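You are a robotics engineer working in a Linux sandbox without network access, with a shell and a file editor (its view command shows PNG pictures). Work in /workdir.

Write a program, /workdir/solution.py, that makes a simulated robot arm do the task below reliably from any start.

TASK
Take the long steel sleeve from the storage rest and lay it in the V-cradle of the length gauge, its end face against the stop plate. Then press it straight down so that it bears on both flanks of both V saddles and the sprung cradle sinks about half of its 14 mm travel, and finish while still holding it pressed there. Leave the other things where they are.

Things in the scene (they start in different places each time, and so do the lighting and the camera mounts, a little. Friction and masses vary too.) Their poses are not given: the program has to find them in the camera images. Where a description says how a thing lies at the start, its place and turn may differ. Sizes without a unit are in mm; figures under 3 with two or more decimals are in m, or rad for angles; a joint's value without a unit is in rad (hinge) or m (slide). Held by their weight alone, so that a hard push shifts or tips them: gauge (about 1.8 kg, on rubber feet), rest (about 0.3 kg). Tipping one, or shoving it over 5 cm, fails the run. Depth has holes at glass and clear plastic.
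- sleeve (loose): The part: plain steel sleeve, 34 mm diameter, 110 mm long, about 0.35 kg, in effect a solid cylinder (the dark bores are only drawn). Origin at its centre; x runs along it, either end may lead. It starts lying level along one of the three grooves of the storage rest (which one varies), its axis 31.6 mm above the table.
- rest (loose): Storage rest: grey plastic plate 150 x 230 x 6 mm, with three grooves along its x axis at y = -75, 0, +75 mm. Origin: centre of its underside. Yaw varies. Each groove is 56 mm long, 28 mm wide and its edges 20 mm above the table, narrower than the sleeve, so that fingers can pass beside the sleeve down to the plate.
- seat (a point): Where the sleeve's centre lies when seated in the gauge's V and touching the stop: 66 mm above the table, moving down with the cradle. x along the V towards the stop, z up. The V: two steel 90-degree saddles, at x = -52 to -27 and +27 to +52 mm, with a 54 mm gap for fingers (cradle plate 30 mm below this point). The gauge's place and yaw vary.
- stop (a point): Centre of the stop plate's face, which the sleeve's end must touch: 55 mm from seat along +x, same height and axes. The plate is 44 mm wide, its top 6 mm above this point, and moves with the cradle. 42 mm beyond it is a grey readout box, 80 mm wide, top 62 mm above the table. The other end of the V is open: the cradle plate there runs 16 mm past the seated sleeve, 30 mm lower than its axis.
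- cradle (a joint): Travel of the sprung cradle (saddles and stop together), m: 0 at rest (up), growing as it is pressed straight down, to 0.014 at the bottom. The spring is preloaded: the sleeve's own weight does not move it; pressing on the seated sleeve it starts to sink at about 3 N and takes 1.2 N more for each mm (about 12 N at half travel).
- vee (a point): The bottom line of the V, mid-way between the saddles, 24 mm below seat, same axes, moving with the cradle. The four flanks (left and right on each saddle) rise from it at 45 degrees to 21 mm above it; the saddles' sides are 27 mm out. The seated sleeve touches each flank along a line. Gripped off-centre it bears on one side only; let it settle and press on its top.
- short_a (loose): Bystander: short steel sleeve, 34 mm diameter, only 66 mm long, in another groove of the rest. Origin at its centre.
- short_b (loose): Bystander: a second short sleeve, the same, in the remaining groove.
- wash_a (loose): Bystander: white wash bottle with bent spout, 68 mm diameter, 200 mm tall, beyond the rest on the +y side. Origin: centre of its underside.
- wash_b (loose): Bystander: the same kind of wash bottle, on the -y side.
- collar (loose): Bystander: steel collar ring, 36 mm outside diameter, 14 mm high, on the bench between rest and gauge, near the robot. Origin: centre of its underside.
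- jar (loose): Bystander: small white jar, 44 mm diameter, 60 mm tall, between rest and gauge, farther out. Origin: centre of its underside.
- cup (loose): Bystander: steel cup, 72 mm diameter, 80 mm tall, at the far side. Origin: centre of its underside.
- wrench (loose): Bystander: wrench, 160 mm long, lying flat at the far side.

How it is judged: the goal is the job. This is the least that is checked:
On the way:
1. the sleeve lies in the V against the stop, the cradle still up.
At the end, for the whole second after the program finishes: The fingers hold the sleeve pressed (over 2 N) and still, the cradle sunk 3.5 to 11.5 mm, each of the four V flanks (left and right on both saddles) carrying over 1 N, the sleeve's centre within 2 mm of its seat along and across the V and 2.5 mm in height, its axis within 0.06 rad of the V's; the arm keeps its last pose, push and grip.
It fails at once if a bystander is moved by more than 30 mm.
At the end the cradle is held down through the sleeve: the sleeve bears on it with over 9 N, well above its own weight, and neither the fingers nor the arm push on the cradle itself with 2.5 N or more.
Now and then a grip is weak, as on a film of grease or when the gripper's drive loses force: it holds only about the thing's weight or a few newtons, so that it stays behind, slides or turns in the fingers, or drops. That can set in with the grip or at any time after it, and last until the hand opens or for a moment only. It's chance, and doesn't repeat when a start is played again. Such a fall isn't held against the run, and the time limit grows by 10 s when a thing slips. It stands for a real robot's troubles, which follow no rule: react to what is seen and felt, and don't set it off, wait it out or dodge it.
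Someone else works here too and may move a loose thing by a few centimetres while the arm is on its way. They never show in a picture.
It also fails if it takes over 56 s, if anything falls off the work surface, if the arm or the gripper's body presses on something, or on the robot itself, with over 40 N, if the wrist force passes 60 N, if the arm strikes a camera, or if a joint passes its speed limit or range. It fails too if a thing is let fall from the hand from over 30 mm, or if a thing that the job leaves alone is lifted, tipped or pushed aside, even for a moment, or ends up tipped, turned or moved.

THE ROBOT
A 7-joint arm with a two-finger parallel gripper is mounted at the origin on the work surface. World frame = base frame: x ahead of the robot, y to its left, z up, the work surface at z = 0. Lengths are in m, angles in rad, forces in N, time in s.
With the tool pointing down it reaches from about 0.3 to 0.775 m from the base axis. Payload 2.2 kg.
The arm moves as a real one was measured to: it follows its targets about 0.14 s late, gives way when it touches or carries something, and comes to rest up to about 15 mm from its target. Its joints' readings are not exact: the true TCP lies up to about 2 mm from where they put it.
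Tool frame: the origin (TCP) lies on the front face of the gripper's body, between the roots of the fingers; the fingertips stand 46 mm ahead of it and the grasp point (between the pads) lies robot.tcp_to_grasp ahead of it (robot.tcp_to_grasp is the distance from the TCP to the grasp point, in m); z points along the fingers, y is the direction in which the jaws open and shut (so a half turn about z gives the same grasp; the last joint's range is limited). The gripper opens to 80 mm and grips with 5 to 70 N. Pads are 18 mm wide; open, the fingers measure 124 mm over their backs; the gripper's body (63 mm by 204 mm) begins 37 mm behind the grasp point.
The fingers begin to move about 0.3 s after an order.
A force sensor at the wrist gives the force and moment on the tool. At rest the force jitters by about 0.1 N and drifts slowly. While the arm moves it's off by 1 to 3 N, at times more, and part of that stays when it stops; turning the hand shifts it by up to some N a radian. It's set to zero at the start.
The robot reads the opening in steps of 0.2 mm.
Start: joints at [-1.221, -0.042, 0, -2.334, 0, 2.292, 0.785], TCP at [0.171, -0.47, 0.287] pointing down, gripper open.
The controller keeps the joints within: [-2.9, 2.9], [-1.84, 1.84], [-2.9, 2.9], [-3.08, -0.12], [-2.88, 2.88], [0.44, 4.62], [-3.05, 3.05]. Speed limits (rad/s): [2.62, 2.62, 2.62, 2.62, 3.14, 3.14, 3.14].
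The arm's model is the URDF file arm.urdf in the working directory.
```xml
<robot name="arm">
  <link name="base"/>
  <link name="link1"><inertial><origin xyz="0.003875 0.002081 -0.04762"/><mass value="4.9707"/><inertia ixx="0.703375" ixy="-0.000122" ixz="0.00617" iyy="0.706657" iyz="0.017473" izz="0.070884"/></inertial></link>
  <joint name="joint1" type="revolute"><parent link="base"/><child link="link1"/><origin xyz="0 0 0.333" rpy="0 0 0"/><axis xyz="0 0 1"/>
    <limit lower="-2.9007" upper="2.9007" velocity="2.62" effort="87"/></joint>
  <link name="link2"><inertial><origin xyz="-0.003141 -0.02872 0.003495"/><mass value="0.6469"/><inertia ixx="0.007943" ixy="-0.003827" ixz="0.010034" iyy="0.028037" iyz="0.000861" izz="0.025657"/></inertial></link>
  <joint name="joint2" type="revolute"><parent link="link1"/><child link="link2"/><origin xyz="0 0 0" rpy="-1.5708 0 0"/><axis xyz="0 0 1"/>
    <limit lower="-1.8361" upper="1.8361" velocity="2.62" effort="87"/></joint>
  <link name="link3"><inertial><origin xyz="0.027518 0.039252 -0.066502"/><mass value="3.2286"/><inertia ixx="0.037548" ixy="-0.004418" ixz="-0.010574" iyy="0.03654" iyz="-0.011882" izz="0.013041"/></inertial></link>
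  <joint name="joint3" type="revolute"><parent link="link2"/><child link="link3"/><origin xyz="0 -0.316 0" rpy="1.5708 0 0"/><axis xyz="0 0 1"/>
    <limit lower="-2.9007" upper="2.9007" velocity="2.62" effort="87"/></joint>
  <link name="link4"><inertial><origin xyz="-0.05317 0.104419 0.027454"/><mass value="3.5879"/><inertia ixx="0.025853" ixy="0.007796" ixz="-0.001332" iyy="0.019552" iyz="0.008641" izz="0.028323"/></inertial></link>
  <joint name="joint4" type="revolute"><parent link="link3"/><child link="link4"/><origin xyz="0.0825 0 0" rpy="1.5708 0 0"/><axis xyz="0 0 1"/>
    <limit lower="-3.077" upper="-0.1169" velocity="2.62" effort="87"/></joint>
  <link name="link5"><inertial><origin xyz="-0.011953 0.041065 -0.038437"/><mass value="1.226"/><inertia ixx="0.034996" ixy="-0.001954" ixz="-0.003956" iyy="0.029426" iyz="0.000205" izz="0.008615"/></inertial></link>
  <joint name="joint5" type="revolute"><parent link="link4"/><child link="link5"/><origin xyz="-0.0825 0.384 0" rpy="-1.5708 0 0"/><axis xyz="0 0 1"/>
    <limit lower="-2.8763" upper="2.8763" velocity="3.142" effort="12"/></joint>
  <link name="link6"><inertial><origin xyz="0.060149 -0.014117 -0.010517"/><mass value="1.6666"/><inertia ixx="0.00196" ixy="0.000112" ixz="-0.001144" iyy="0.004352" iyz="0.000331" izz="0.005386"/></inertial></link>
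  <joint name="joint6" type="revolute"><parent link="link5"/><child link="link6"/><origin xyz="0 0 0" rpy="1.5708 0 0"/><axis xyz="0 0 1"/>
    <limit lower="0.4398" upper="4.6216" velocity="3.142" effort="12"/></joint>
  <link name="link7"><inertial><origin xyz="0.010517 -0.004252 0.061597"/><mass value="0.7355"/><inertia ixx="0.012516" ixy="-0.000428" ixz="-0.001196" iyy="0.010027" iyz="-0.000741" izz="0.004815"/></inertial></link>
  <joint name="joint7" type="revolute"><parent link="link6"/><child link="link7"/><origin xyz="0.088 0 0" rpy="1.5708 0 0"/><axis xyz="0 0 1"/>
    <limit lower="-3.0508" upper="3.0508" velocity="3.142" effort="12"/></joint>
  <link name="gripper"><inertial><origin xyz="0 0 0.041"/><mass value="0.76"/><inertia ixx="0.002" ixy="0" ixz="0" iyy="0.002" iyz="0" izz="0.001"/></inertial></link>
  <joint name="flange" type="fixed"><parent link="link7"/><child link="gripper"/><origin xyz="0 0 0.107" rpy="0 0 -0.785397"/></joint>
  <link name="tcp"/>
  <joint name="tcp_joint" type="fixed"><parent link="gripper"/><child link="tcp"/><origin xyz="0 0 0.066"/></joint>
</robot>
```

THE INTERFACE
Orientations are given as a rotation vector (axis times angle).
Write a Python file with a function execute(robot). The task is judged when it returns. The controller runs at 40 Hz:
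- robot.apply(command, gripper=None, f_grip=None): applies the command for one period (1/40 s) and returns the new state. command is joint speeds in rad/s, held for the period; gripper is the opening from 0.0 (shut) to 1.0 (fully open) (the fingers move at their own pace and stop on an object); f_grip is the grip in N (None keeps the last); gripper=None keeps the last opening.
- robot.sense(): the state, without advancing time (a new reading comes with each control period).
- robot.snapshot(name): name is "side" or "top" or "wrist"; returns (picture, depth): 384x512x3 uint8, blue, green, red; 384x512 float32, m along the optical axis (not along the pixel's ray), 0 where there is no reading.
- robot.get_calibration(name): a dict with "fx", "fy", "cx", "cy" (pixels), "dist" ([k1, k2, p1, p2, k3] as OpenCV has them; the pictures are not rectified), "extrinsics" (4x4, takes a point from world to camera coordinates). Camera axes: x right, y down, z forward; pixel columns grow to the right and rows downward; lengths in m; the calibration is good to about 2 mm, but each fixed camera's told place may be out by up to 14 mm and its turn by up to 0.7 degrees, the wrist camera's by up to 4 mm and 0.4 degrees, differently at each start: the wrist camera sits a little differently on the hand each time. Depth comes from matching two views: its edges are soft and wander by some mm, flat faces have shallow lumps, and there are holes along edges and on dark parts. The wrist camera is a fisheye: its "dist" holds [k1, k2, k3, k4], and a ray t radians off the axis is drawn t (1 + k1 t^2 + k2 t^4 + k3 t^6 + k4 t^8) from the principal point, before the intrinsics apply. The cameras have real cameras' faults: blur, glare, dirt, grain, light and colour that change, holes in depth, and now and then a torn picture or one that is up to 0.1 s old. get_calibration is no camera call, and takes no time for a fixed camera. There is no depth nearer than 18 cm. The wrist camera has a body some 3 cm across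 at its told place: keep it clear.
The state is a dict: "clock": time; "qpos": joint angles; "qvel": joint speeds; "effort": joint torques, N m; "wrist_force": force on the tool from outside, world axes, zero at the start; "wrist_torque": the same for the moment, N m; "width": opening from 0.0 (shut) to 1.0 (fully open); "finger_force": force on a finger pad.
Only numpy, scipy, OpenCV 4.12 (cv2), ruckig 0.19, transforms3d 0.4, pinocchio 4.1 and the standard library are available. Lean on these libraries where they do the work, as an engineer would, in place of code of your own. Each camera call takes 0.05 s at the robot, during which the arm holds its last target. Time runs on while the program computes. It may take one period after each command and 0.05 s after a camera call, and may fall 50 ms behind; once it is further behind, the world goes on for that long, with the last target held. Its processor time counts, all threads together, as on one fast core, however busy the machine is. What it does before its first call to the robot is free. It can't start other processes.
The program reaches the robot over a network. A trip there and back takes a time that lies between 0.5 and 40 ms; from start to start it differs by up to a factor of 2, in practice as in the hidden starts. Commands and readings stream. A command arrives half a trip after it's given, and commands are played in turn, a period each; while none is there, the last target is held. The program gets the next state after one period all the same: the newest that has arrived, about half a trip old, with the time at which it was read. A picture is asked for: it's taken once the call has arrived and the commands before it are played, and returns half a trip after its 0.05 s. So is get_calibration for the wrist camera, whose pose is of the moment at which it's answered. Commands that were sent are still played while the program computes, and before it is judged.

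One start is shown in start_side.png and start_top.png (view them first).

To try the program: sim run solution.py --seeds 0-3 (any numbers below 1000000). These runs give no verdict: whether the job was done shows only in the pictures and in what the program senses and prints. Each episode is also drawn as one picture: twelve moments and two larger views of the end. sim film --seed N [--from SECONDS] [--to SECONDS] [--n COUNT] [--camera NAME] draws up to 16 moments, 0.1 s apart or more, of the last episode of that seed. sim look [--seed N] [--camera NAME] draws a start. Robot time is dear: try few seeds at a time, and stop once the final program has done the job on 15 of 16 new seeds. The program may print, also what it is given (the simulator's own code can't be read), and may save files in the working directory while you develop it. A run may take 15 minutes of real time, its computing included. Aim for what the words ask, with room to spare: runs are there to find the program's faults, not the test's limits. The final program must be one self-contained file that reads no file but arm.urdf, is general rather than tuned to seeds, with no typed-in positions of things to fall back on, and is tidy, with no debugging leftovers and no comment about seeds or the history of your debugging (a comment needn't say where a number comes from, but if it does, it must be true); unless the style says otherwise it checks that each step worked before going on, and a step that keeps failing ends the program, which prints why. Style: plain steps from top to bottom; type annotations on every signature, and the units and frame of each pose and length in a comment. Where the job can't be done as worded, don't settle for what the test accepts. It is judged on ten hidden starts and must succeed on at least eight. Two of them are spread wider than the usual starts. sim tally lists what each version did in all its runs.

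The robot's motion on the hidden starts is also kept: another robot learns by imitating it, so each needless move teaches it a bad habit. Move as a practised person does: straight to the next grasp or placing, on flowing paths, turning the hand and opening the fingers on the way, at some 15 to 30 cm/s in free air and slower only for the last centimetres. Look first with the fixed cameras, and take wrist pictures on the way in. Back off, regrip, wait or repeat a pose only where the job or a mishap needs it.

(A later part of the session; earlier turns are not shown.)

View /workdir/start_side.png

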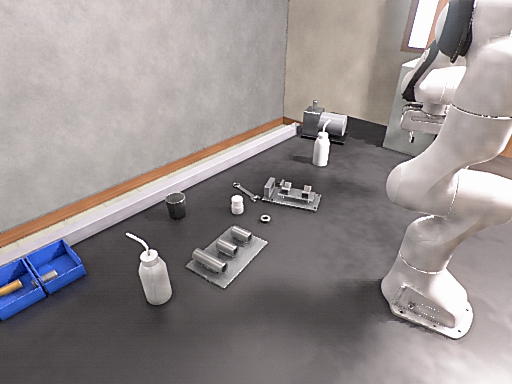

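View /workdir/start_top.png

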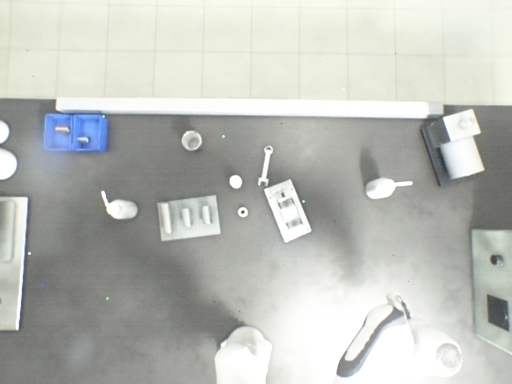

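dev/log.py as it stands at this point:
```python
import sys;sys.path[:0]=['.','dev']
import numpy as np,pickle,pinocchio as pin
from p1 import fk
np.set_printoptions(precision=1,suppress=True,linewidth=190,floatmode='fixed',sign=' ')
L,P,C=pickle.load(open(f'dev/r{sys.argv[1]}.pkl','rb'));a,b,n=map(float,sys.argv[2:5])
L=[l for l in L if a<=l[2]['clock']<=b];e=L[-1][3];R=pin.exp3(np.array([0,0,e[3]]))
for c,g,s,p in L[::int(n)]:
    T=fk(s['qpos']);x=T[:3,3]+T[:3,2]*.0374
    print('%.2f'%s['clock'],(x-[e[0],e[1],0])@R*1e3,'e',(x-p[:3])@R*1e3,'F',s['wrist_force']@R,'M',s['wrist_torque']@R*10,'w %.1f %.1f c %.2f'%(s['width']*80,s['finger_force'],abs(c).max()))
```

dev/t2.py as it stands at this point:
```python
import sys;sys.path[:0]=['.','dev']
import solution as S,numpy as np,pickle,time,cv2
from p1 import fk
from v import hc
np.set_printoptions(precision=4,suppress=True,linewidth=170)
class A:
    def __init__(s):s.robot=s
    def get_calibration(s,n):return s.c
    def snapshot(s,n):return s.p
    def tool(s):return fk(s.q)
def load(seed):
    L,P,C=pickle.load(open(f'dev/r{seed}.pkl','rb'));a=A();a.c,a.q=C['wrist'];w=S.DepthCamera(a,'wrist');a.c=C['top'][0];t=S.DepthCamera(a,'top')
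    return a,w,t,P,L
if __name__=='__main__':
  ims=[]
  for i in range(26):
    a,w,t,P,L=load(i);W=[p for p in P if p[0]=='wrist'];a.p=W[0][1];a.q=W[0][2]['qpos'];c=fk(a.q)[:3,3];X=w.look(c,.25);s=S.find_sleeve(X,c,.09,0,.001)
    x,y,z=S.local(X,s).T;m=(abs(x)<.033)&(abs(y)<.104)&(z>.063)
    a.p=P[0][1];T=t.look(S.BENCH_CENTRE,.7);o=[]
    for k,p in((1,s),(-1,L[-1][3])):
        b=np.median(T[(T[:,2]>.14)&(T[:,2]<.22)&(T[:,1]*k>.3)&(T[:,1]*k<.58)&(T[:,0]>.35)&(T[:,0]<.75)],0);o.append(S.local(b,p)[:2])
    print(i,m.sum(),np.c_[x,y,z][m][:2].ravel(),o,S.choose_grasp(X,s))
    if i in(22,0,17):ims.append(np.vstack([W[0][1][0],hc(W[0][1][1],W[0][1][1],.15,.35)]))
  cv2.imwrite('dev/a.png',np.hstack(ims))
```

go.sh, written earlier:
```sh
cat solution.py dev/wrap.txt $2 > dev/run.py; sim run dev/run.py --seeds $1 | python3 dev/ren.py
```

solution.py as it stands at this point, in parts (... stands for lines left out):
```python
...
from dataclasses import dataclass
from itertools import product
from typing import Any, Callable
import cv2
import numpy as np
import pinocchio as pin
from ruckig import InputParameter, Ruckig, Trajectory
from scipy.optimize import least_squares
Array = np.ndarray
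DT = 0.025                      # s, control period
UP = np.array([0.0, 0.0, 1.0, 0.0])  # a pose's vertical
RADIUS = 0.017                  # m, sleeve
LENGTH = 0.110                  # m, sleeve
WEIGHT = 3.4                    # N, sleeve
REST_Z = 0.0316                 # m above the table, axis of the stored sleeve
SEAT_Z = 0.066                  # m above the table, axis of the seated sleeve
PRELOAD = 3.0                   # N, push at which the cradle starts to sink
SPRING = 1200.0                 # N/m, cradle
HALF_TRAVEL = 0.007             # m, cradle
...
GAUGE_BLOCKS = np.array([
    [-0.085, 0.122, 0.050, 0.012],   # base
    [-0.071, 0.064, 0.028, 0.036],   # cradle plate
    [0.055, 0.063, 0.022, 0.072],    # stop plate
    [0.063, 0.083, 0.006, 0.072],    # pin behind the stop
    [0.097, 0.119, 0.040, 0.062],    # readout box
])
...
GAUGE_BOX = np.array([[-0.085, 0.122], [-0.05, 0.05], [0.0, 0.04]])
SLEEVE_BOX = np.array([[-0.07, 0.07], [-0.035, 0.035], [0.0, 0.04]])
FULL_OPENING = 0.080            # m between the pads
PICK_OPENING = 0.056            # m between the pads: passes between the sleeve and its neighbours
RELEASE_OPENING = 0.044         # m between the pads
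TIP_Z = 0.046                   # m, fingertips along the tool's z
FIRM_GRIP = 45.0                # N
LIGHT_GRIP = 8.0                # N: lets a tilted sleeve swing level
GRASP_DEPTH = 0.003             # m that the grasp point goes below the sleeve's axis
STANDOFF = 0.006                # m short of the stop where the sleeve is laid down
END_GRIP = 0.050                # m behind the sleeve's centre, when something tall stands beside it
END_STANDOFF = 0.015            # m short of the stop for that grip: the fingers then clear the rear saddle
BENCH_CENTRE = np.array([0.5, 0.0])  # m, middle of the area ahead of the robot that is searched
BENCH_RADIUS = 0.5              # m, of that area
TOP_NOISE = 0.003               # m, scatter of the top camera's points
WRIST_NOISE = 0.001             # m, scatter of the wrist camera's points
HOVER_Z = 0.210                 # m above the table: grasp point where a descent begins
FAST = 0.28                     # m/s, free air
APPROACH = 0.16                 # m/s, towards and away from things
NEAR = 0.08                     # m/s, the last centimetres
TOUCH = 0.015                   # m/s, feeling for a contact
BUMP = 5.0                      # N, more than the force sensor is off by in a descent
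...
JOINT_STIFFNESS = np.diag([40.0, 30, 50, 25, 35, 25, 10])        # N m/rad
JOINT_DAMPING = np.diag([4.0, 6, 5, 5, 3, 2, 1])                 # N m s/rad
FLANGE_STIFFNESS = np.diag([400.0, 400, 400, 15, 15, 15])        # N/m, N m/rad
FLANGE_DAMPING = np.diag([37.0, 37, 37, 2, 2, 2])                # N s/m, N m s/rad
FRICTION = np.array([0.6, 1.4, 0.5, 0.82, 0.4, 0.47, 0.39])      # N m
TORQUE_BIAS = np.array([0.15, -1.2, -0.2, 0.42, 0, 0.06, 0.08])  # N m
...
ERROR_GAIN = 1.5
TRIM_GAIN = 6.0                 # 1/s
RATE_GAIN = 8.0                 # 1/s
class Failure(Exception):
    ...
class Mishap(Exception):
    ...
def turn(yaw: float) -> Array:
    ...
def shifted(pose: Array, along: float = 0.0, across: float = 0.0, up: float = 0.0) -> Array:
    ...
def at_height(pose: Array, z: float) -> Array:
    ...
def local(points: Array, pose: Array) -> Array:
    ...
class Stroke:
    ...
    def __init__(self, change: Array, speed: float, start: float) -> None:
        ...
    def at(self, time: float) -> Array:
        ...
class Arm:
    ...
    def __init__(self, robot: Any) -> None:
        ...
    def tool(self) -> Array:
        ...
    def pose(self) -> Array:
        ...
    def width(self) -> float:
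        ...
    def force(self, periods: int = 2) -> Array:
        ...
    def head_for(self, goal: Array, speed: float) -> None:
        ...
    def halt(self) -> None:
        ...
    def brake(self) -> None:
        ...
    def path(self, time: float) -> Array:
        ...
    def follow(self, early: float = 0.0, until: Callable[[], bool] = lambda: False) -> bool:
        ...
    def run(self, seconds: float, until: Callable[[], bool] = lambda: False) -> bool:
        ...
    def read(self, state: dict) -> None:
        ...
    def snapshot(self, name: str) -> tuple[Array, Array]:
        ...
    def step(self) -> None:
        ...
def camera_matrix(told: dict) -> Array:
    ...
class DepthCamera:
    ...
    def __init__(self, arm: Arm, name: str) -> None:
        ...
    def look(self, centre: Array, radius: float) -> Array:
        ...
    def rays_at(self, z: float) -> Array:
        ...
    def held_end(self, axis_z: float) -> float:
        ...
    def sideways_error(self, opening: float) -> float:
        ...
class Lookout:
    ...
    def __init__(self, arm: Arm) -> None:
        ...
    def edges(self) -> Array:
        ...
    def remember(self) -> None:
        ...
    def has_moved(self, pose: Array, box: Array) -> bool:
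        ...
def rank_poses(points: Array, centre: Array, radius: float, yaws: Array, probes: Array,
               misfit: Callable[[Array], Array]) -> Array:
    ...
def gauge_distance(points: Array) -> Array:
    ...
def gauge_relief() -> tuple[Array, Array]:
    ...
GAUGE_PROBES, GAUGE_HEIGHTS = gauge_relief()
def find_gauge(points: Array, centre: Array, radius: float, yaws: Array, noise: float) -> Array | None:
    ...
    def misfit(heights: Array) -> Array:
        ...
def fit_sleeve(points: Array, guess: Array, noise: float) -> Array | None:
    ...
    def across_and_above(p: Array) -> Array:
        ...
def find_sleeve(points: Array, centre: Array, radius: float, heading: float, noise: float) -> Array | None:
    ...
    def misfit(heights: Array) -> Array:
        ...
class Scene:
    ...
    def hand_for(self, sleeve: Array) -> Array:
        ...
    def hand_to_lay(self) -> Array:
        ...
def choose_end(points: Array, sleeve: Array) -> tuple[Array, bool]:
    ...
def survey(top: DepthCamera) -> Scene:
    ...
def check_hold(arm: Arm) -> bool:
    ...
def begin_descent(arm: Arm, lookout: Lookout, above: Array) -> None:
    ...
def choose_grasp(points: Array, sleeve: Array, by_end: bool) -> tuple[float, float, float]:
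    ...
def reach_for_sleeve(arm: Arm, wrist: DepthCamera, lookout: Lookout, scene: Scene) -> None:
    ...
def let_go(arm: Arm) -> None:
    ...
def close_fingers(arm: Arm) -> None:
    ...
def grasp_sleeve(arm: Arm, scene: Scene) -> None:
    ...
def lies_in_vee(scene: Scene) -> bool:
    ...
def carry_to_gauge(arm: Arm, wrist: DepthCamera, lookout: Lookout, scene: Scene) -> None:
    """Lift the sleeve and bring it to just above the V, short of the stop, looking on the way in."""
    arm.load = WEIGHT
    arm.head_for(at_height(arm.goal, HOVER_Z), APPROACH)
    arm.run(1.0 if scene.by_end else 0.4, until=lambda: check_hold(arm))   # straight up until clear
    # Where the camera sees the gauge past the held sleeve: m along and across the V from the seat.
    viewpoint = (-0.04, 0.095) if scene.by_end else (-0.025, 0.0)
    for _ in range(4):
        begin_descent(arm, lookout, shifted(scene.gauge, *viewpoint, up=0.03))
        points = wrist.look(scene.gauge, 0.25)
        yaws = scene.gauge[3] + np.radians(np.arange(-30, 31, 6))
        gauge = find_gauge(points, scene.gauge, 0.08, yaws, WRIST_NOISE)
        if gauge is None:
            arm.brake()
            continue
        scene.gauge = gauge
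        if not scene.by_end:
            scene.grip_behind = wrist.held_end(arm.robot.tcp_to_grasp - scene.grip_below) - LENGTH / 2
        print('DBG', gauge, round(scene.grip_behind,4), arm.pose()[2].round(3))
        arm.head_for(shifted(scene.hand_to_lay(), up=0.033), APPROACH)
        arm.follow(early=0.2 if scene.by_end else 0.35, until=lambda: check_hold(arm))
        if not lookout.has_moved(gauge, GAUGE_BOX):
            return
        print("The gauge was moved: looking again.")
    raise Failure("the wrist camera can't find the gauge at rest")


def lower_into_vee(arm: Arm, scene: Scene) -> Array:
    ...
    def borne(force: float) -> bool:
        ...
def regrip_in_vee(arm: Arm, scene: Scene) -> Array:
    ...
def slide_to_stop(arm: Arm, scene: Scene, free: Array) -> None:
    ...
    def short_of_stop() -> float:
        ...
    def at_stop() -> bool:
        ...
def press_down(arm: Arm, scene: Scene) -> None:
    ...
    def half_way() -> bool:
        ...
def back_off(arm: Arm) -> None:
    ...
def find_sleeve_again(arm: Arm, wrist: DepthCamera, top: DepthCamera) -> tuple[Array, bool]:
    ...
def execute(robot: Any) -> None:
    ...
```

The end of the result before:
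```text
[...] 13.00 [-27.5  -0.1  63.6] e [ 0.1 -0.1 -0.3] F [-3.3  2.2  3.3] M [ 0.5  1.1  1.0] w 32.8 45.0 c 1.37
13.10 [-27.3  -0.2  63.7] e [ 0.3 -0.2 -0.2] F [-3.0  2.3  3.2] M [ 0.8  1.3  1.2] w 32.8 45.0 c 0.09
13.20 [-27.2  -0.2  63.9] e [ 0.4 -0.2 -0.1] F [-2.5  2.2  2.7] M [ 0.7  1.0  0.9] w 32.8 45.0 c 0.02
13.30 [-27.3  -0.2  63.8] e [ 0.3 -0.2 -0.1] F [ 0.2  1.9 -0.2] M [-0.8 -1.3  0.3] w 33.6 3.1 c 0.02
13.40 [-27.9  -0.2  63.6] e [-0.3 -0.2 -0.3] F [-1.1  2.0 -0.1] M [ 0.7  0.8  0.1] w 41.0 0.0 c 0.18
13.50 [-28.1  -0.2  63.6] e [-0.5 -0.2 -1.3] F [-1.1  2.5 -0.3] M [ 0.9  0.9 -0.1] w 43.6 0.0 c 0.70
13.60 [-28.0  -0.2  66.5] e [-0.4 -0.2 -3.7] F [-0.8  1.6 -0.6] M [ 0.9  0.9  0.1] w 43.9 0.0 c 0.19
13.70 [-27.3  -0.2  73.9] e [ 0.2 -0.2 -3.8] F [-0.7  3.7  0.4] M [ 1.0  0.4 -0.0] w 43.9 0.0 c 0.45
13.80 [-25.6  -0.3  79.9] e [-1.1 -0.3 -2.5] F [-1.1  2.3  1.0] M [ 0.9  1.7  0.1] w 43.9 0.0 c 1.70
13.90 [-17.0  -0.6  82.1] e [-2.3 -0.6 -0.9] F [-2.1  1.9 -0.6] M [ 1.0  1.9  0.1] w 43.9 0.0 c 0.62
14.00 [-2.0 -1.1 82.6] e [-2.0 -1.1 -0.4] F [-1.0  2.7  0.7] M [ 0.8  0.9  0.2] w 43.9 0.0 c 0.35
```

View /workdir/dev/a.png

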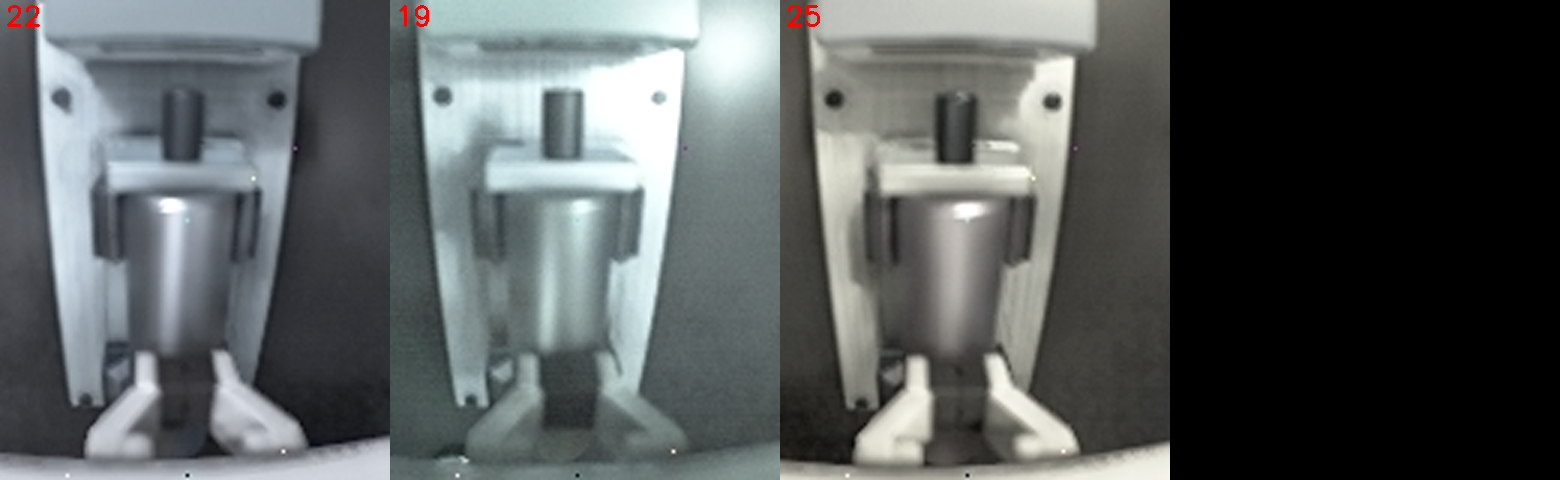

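```bash
cd /workdir; python3 - <<'E'
s=open('solution.py').read()
def r(a,b):
    global s
    assert s.count(a)==1,a
    s=s.replace(a,b)
r('''(-0.025, 0.0)
''','''(-0.025, 0.0)
    clearance = 0.07 if scene.by_end else 0.033          # m above the seat; held by its end it may droop
''')
r('*viewpoint, up=0.03)','*viewpoint, up=clearance - GRASP_DEPTH)')
r('hand_to_lay(), up=0.033)','hand_to_lay(), up=clearance)')
r('early=0.2 if scene.by_end else 0.35,','early=0.35,')
open('solution.py','w').write(s)
E
sh dev/go.sh 27-28 dev/h_tilt.txt; python3 dev/log.py 28 7.5 13.5 4
cat > dev/t5.py <<'E'
from t2 import *
for i in list(range(22))+[22,25,27,28]:
    a,w,t,P,L=load(i);z=[fk(l[2]['qpos'])[2,3]*1e3 for l in L[-40:]];F=np.array([l[2]['wrist_force'] for l in L]);k=next(j for j,l in enumerate(L) if l[2]['finger_force']>1)
    print(i,'hold dz %.2f dF %.1f'%(np.ptp(z),np.ptp(F[-40:,2])),'grasp side %.1f'%np.linalg.norm((F[k-2:k+6]-F[k-8:k-2].mean(0))[:,:2],axis=1).max())
E
python3 dev/t5.py
```

```text
seed 27: ran (21.01 s, 0.07 s of it while the program computed)
  peaks (forces smoothed over 0.04 s; joint_speed as a share of its limit): {'wrist_N': 12.02, 'joint_speed': 0.38}; upsets: ['gauge was moved 32 mm at 8.5 s']
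  printed:
    DBG Scene(sleeve=array([ 0.5812,  0.4074,  0.0314, -0.215 ]), by_end=True, gauge=array([ 0.559 , -0.1399,  0.066 , -0.1942]), camera_error=0.002194190340858793, grip_behind=0.05, grip_below=0.003) 0.056 0.184
    DBG match 4.78 0.69 0.69 [0 0] 0.089
    DBG [ 0.5235 -0.1287  0.066  -0.1935] 0.05 0.217
    DBG match 9.78 0.80 0.80 [0 0] 0.132
    DBG down 10.46 True [ 0.5854  0.4692 28.6681] [-0.74    1.6142  5.3076]
    DBG stop 16.16 True [-0.0937  0.1839 -0.3884] [-6.0985  1.2526  5.3839]
    DBG press 0.9 [-1.736   0.2806 11.5671] 5.9
    Holding the sleeve with 11.6 N, the cradle 7.7 mm down.
seed 28: ran (15.02 s, 0.17 s of it while the program computed)
  peaks (forces smoothed over 0.04 s; joint_speed as a share of its limit): {'wrist_N': 11.32, 'joint_speed': 0.58}
  printed:
    DBG Scene(sleeve=array([0.5194, 0.2062, 0.0314, 0.321 ]), by_end=False, gauge=array([ 0.601 , -0.1564,  0.066 , -0.4687]), camera_error=-0.0021490184191843356, grip_behind=0.0, grip_below=0.003) 0.056 0.183
    DBG match 4.12 0.84 0.84 [0 0] 0.089
    DBG [ 0.6104 -0.1637  0.066  -0.5249] 0.0037 0.183
    DBG match 7.83 0.93 0.93 [0 0] 0.118
    DBG down 8.28 True [ 0.8536  0.9329 12.2224] [-1.2077 -0.4019  6.1026]
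    DBG stop 10.22 True [0.2283 0.4743 0.3114] [-5.1612 -1.2437  3.5071]
    DBG press 1.3 [-1.5785 -0.1811 11.2627] 5.6
    Holding the sleeve with 11.3 N, the cradle 7.3 mm down.
seed 27 drawn, picture: /workdir/pics/film_51_27.png
seed 28 drawn, picture: /workdir/pics/film_51_28.png
2 run
7.50 [-36.1   2.5 170.9] e [ 0.0  0.2  0.9] F [-0.6  0.5 -4.5] M [-0.3  0.4  0.1] w 33.0 44.9 c 0.57
7.60 [-34.5   2.3 153.5] e [-1.3  0.3 -0.5] F [-2.3  0.2 -4.5] M [ 0.3  1.8  0.2] w 33.0 44.9 c 0.58
7.70 [-27.2   1.3 136.8] e [-2.2 -0.0 -1.2] F [-2.1  0.7 -3.8] M [-0.2  1.2  0.1] w 33.0 44.9 c 0.46
7.85 [-12.2   0.0 113.9] e [-0.0 -0.2 -0.4] F [ 0.4 -0.2 -4.6] M [-0.2 -0.8  0.0] w 33.0 44.9 c 0.87
7.95 [ -7.6   0.3 100.4] e [ 1.7  0.3 -0.6] F [ 1.0  1.0 -3.8] M [ 0.4 -2.0  0.4] w 33.0 44.9 c 0.38
8.05 [-8.3  0.1 88.9] e [ 0.8  0.1 -1.3] F [-0.8  0.6 -4.3] M [ 0.0  0.4 -0.1] w 33.0 44.9 c 0.20
8.15 [-9.0 -0.1 80.9] e [ 0.2 -0.0 -0.8] F [-1.0  0.4 -4.1] M [ 0.1  0.4  0.0] w 33.0 44.9 c 0.30
8.25 [-8.5  0.9 75.7] e [ 0.6  0.9  1.5] F [-2.4 -0.1  2.3] M [-3.5  1.4 -1.0] w 33.0 45.0 c 0.09
8.35 [-8.5  0.5 74.5] e [-0.2 -0.4 -0.7] F [-0.5  0.8 -4.2] M [-0.5 -0.8  0.0] w 33.6 8.0 c 0.12
8.45 [-8.0  0.7 75.5] e [ 0.4 -0.2  0.3] F [ 0.7  0.3 -3.5] M [-1.0  0.2  0.0] w 33.6 8.0 c 0.51
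8.55 [-7.8  0.7 75.7] e [ 0.5 -0.2  0.4] F [ 0.2  0.2 -3.4] M [-0.5  0.1 -0.2] w 33.6 8.0 c 0.04
8.65 [-7.8  0.7 75.6] e [ 0.5 -0.2  0.5] F [-0.1  0.2 -3.4] M [-0.7  0.2 -0.0] w 33.6 8.0 c 0.14
8.75 [-8.1  0.7 74.6] e [ 0.3 -0.1  0.9] F [-0.5 -0.3 -2.2] M [-1.6  0.6 -0.2] w 33.6 8.0 c 0.07
8.85 [-8.1  0.6 73.3] e [ 0.4 -0.0  1.1] F [-0.9 -0.1 -2.5] M [-2.1  0.6 -0.3] w 33.6 8.0 c 0.04
8.95 [-8.3  0.6 71.6] e [ 0.4  0.1  0.9] F [-1.0 -0.3 -2.1] M [-1.9  0.5 -0.2] w 33.6 8.0 c 0.03
9.05 [-8.4  0.6 69.7] e [ 0.3  0.1  0.5] F [-0.9 -0.3 -2.8] M [-1.6  0.5 -0.3] w 33.6 8.0 c 0.03
9.15 [-8.6  0.5 68.0] e [ 0.2  0.2  0.3] F [-0.5  0.4 -2.0] M [-1.5  0.4 -0.2] w 33.6 8.0 c 0.03
9.25 [-8.8  0.5 66.5] e [ 0.2  0.3  0.2] F [-0.3 -0.3 -3.0] M [-1.3  0.4 -0.2] w 33.6 8.0 c 0.03
9.35 [-8.9  0.4 65.0] e [ 0.2  0.3  0.2] F [-0.4  0.1 -2.1] M [-1.2  0.4 -0.2] w 33.6 8.0 c 0.03
9.45 [-9.0  0.4 63.5] e [ 0.1  0.4  0.2] F [-0.5 -0.4 -2.3] M [-1.2  0.4 -0.1] w 33.6 8.0 c 0.26
9.55 [-9.0  0.3 63.3] e [ 0.0 -0.0  0.0] F [-0.6  0.2 -1.3] M [-0.7  0.1  0.1] w 33.0 45.0 c 0.74
9.65 [-8.5  0.4 63.5] e [-0.5  0.0  0.3] F [-0.6  0.3 -2.6] M [-1.4  0.9 -0.2] w 33.0 45.0 c 0.13
9.75 [-7.2  0.4 63.4] e [-0.8  0.1  0.2] F [-0.9 -0.2 -2.4] M [-1.7  0.6 -0.1] w 33.0 45.0 c 0.06
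9.85 [-5.6  0.4 63.4] e [-0.6  0.1  0.2] F [-1.2 -0.4 -1.4] M [-2.0  0.6 -0.2] w 33.0 45.0 c 0.05
9.95 [-4.0  0.5 63.5] e [-0.6  0.2  0.2] F [-0.9 -0.6 -2.1] M [-2.6  0.5 -0.4] w 33.0 45.0 c 0.06
10.05 [-3.1  0.5 63.3] e [-1.2  0.1  0.0] F [-2.9 -1.2 -0.1] M [-3.7  4.4  0.1] w 33.0 45.0 c 0.13
10.15 [-3.0  0.5 63.4] e [-2.6  0.1  0.1] F [-4.6 -0.7 -0.5] M [-3.0  7.7 -0.0] w 33.0 45.0 c 0.12
10.25 [-2.9  0.4 63.3] e [ 0.0 -0.0  0.0] F [-6.7 -1.0 -0.1] M [-3.0 12.1  0.3] w 33.0 45.0 c 1.80
10.35 [-3.1  0.4 63.2] e [-0.2 -0.1 -0.1] F [-3.0 -0.8 -0.2] M [-2.5  4.8  0.6] w 33.0 45.0 c 0.15
10.45 [-3.1  0.4 63.2] e [-0.2 -0.1 -0.2] F [-3.0 -0.5  0.4] M [-2.7  4.3  0.8] w 33.0 45.0 c 0.36
10.55 [-3.1  0.4 63.2] e [-0.2 -0.1 -0.2] F [-1.4 -0.6 -0.9] M [-2.8  2.3 -0.1] w 33.8 0.9 c 0.01
10.65 [-2.7  0.5 63.5] e [ 0.2  0.1  0.2] F [ 0.2  0.5  0.4] M [ 0.3 -0.3 -0.1] w 41.2 0.0 c 0.49
10.75 [-2.5  0.6 64.1] e [ 0.2  0.2 -1.0] F [-0.2  0.4 -1.2] M [-0.3  0.3  0.1] w 43.6 0.0 c 0.49
10.85 [-2.0  0.7 70.3] e [ 0.1  0.4 -2.3] F [ 0.0  0.0 -0.2] M [-0.2  0.5  0.2] w 43.9 0.0 c 0.21
10.95 [-1.2  0.9 82.0] e [-0.3  0.8 -1.6] F [ 0.3  1.2 -0.4] M [ 0.0  0.2  0.0] w 43.9 0.0 c 0.21
11.05 [-0.6  0.9 93.0] e [-0.6  0.9 -0.2] F [-0.2  0.2  2.7] M [ 0.0  0.2  0.1] w 43.9 0.0 c 0.22
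11.15 [-0.2  0.5 97.9] e [-0.7  0.5  0.6] F [ 0.0  0.3  1.5] M [-0.4  0.2  0.2] w 43.9 0.0 c 0.44
11.25 [  0.0   0.3  98.0] e [-0.5  0.3  0.4] F [ 0.0  0.6  0.0] M [-0.1 -0.1  0.2] w 41.8 0.0 c 0.02
11.35 [  0.0   0.3  98.0] e [-0.5  0.3  0.4] F [-0.1  0.6  0.1] M [-0.2  0.3  0.1] w 33.3 0.0 c 0.01
11.45 [  0.0   0.3  98.0] e [-0.4  0.3  0.4] F [-0.1  0.6  0.3] M [-0.1  0.3  0.1] w 23.4 0.0 c 0.02
11.55 [  0.1   0.2  97.9] e [-0.4  0.2  0.3] F [-0.4  0.7  0.6] M [-0.0  0.3  0.3] w 13.6 0.0 c 0.32
11.65 [-0.1  0.0 96.8] e [-0.6  0.0  0.3] F [-0.1  0.9  0.5] M [-0.1  0.4  0.0] w 3.8 0.0 c 0.08
11.75 [  0.1   0.1  95.1] e [-0.4  0.1  0.1] F [ 0.2  0.7 -0.2] M [-0.1  0.3  0.1] w 0.5 0.0 c 0.04
11.85 [  0.2   0.1  93.3] e [-0.3  0.1 -0.1] F [-0.1  1.1  0.2] M [-0.2  0.0  0.0] w 0.5 0.0 c 0.04
11.95 [  0.2   0.1  92.9] e [-0.3  0.1  0.9] F [-2.0  0.4  3.2] M [-0.8  3.8  0.2] w 0.5 1.5 c 0.63
12.05 [  0.1   0.0  91.1] e [-0.4  0.1  0.7] F [-0.5  0.9  6.0] M [ 0.3  1.0  0.1] w 0.5 2.8 c 0.02
12.15 [  0.1   0.0  88.6] e [-0.4  0.1 -0.4] F [-0.9  1.1  7.8] M [ 0.0  2.1 -0.0] w 0.5 4.1 c 0.07
12.25 [  0.0   0.0  87.2] e [-0.5  0.0 -0.3] F [-1.4  0.2  9.9] M [ 0.1  2.1  0.3] w 0.5 4.8 c 0.10
12.35 [-0.0 -0.0 85.9] e [-0.0 -0.0 -0.4] F [-1.3  0.5 11.5] M [-0.2  2.7  0.3] w 0.5 5.6 c 1.33
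12.45 [  0.0   0.0  85.6] e [ 0.0  0.0 -0.7] F [-1.4  0.7 11.6] M [ 0.0  3.9  0.1] w 0.5 5.6 c 0.01
12.55 [  0.0   0.0  85.6] e [ 0.0  0.0 -0.7] F [-1.6  0.6 11.3] M [-0.1  3.7 -0.2] w 0.5 5.6 c 0.01
12.65 [  0.0   0.0  85.6] e [ 0.0  0.0 -0.7] F [-1.7  0.5 11.3] M [-0.1  3.7  0.1] w 0.5 5.6 c 0.01
12.75 [  0.0   0.0  85.6] e [ 0.0  0.0 -0.7] F [-1.6  0.5 11.4] M [-0.1  3.6  0.1] w 0.5 5.6 c 0.00
12.85 [  0.0   0.0  85.6] e [ 0.0  0.0 -0.7] F [-1.6  0.4 11.4] M [-0.3  3.8 -0.3] w 0.5 5.6 c 0.00
12.95 [  0.0   0.0  85.6] e [ 0.0  0.0 -0.7] F [-1.7  0.4 11.2] M [-0.2  3.7  0.1] w 0.5 5.6 c 0.00
13.05 [  0.0   0.0  85.6] e [ 0.0  0.0 -0.7] F [-1.8  0.6 11.3] M [-0.2  3.8  0.0] w 0.5 5.6 c 0.00
13.15 [  0.0   0.0  85.6] e [ 0.0  0.0 -0.7] F [-1.8  0.7 11.4] M [-0.2  3.6  0.1] w 0.5 5.6 c 0.00
13.25 [  0.0   0.0  85.6] e [ 0.0  0.0 -0.7] F [-1.8  0.6 11.5] M [-0.0  3.8  0.0] w 0.5 5.6 c 0.00
13.35 [  0.0   0.0  85.6] e [ 0.0  0.0 -0.7] F [-1.7  0.4 11.4] M [-0.0  3.9  0.1] w 0.5 5.6 c 0.00
13.45 [  0.0   0.0  85.6] e [ 0.0  0.0 -0.7] F [-1.7  0.7 11.6] M [-0.0  3.6  0.1] w 0.5 5.6 c 0.00
0 hold dz 0.00 dF 0.4 grasp side 2.9
1 hold dz 0.00 dF 0.4 grasp side 0.7
2 hold dz 0.00 dF 0.4 grasp side 2.1
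3 hold dz 0.00 dF 0.4 grasp side 1.7
4 hold dz 0.00 dF 0.5 grasp side 4.9
5 hold dz 0.00 dF 0.4 grasp side 1.0
6 hold dz 0.00 dF 0.3 grasp side 2.5
7 hold dz 0.00 dF 0.3 grasp side 0.6
8 hold dz 0.00 dF 0.4 grasp side 1.2
9 hold dz 0.00 dF 0.4 grasp side 2.2
10 hold dz 0.00 dF 0.3 grasp side 2.3
11 hold dz 0.00 dF 0.5 grasp side 2.3
12 hold dz 0.00 dF 0.5 grasp side 2.3
13 hold dz 0.00 dF 0.4 grasp side 1.1
14 hold dz 0.00 dF 0.5 grasp side 2.2
15 hold dz 0.00 dF 0.3 grasp side 1.7
16 hold dz 0.00 dF 0.5 grasp side 1.6
17 hold dz 0.00 dF 0.3 grasp side 1.8
18 hold dz 0.00 dF 0.4 grasp side 1.3
19 hold dz 0.00 dF 0.4 grasp side 1.0
20 hold dz 0.00 dF 0.5 grasp side 1.8
21 hold dz 0.00 dF 0.4 grasp side 2.2
22 hold dz 0.00 dF 0.4 grasp side 1.8
25 hold dz 0.00 dF 0.4 grasp side 2.1
27 hold dz 0.00 dF 0.4 grasp side 3.1
28 hold dz 0.00 dF 0.4 grasp side 2.7
```

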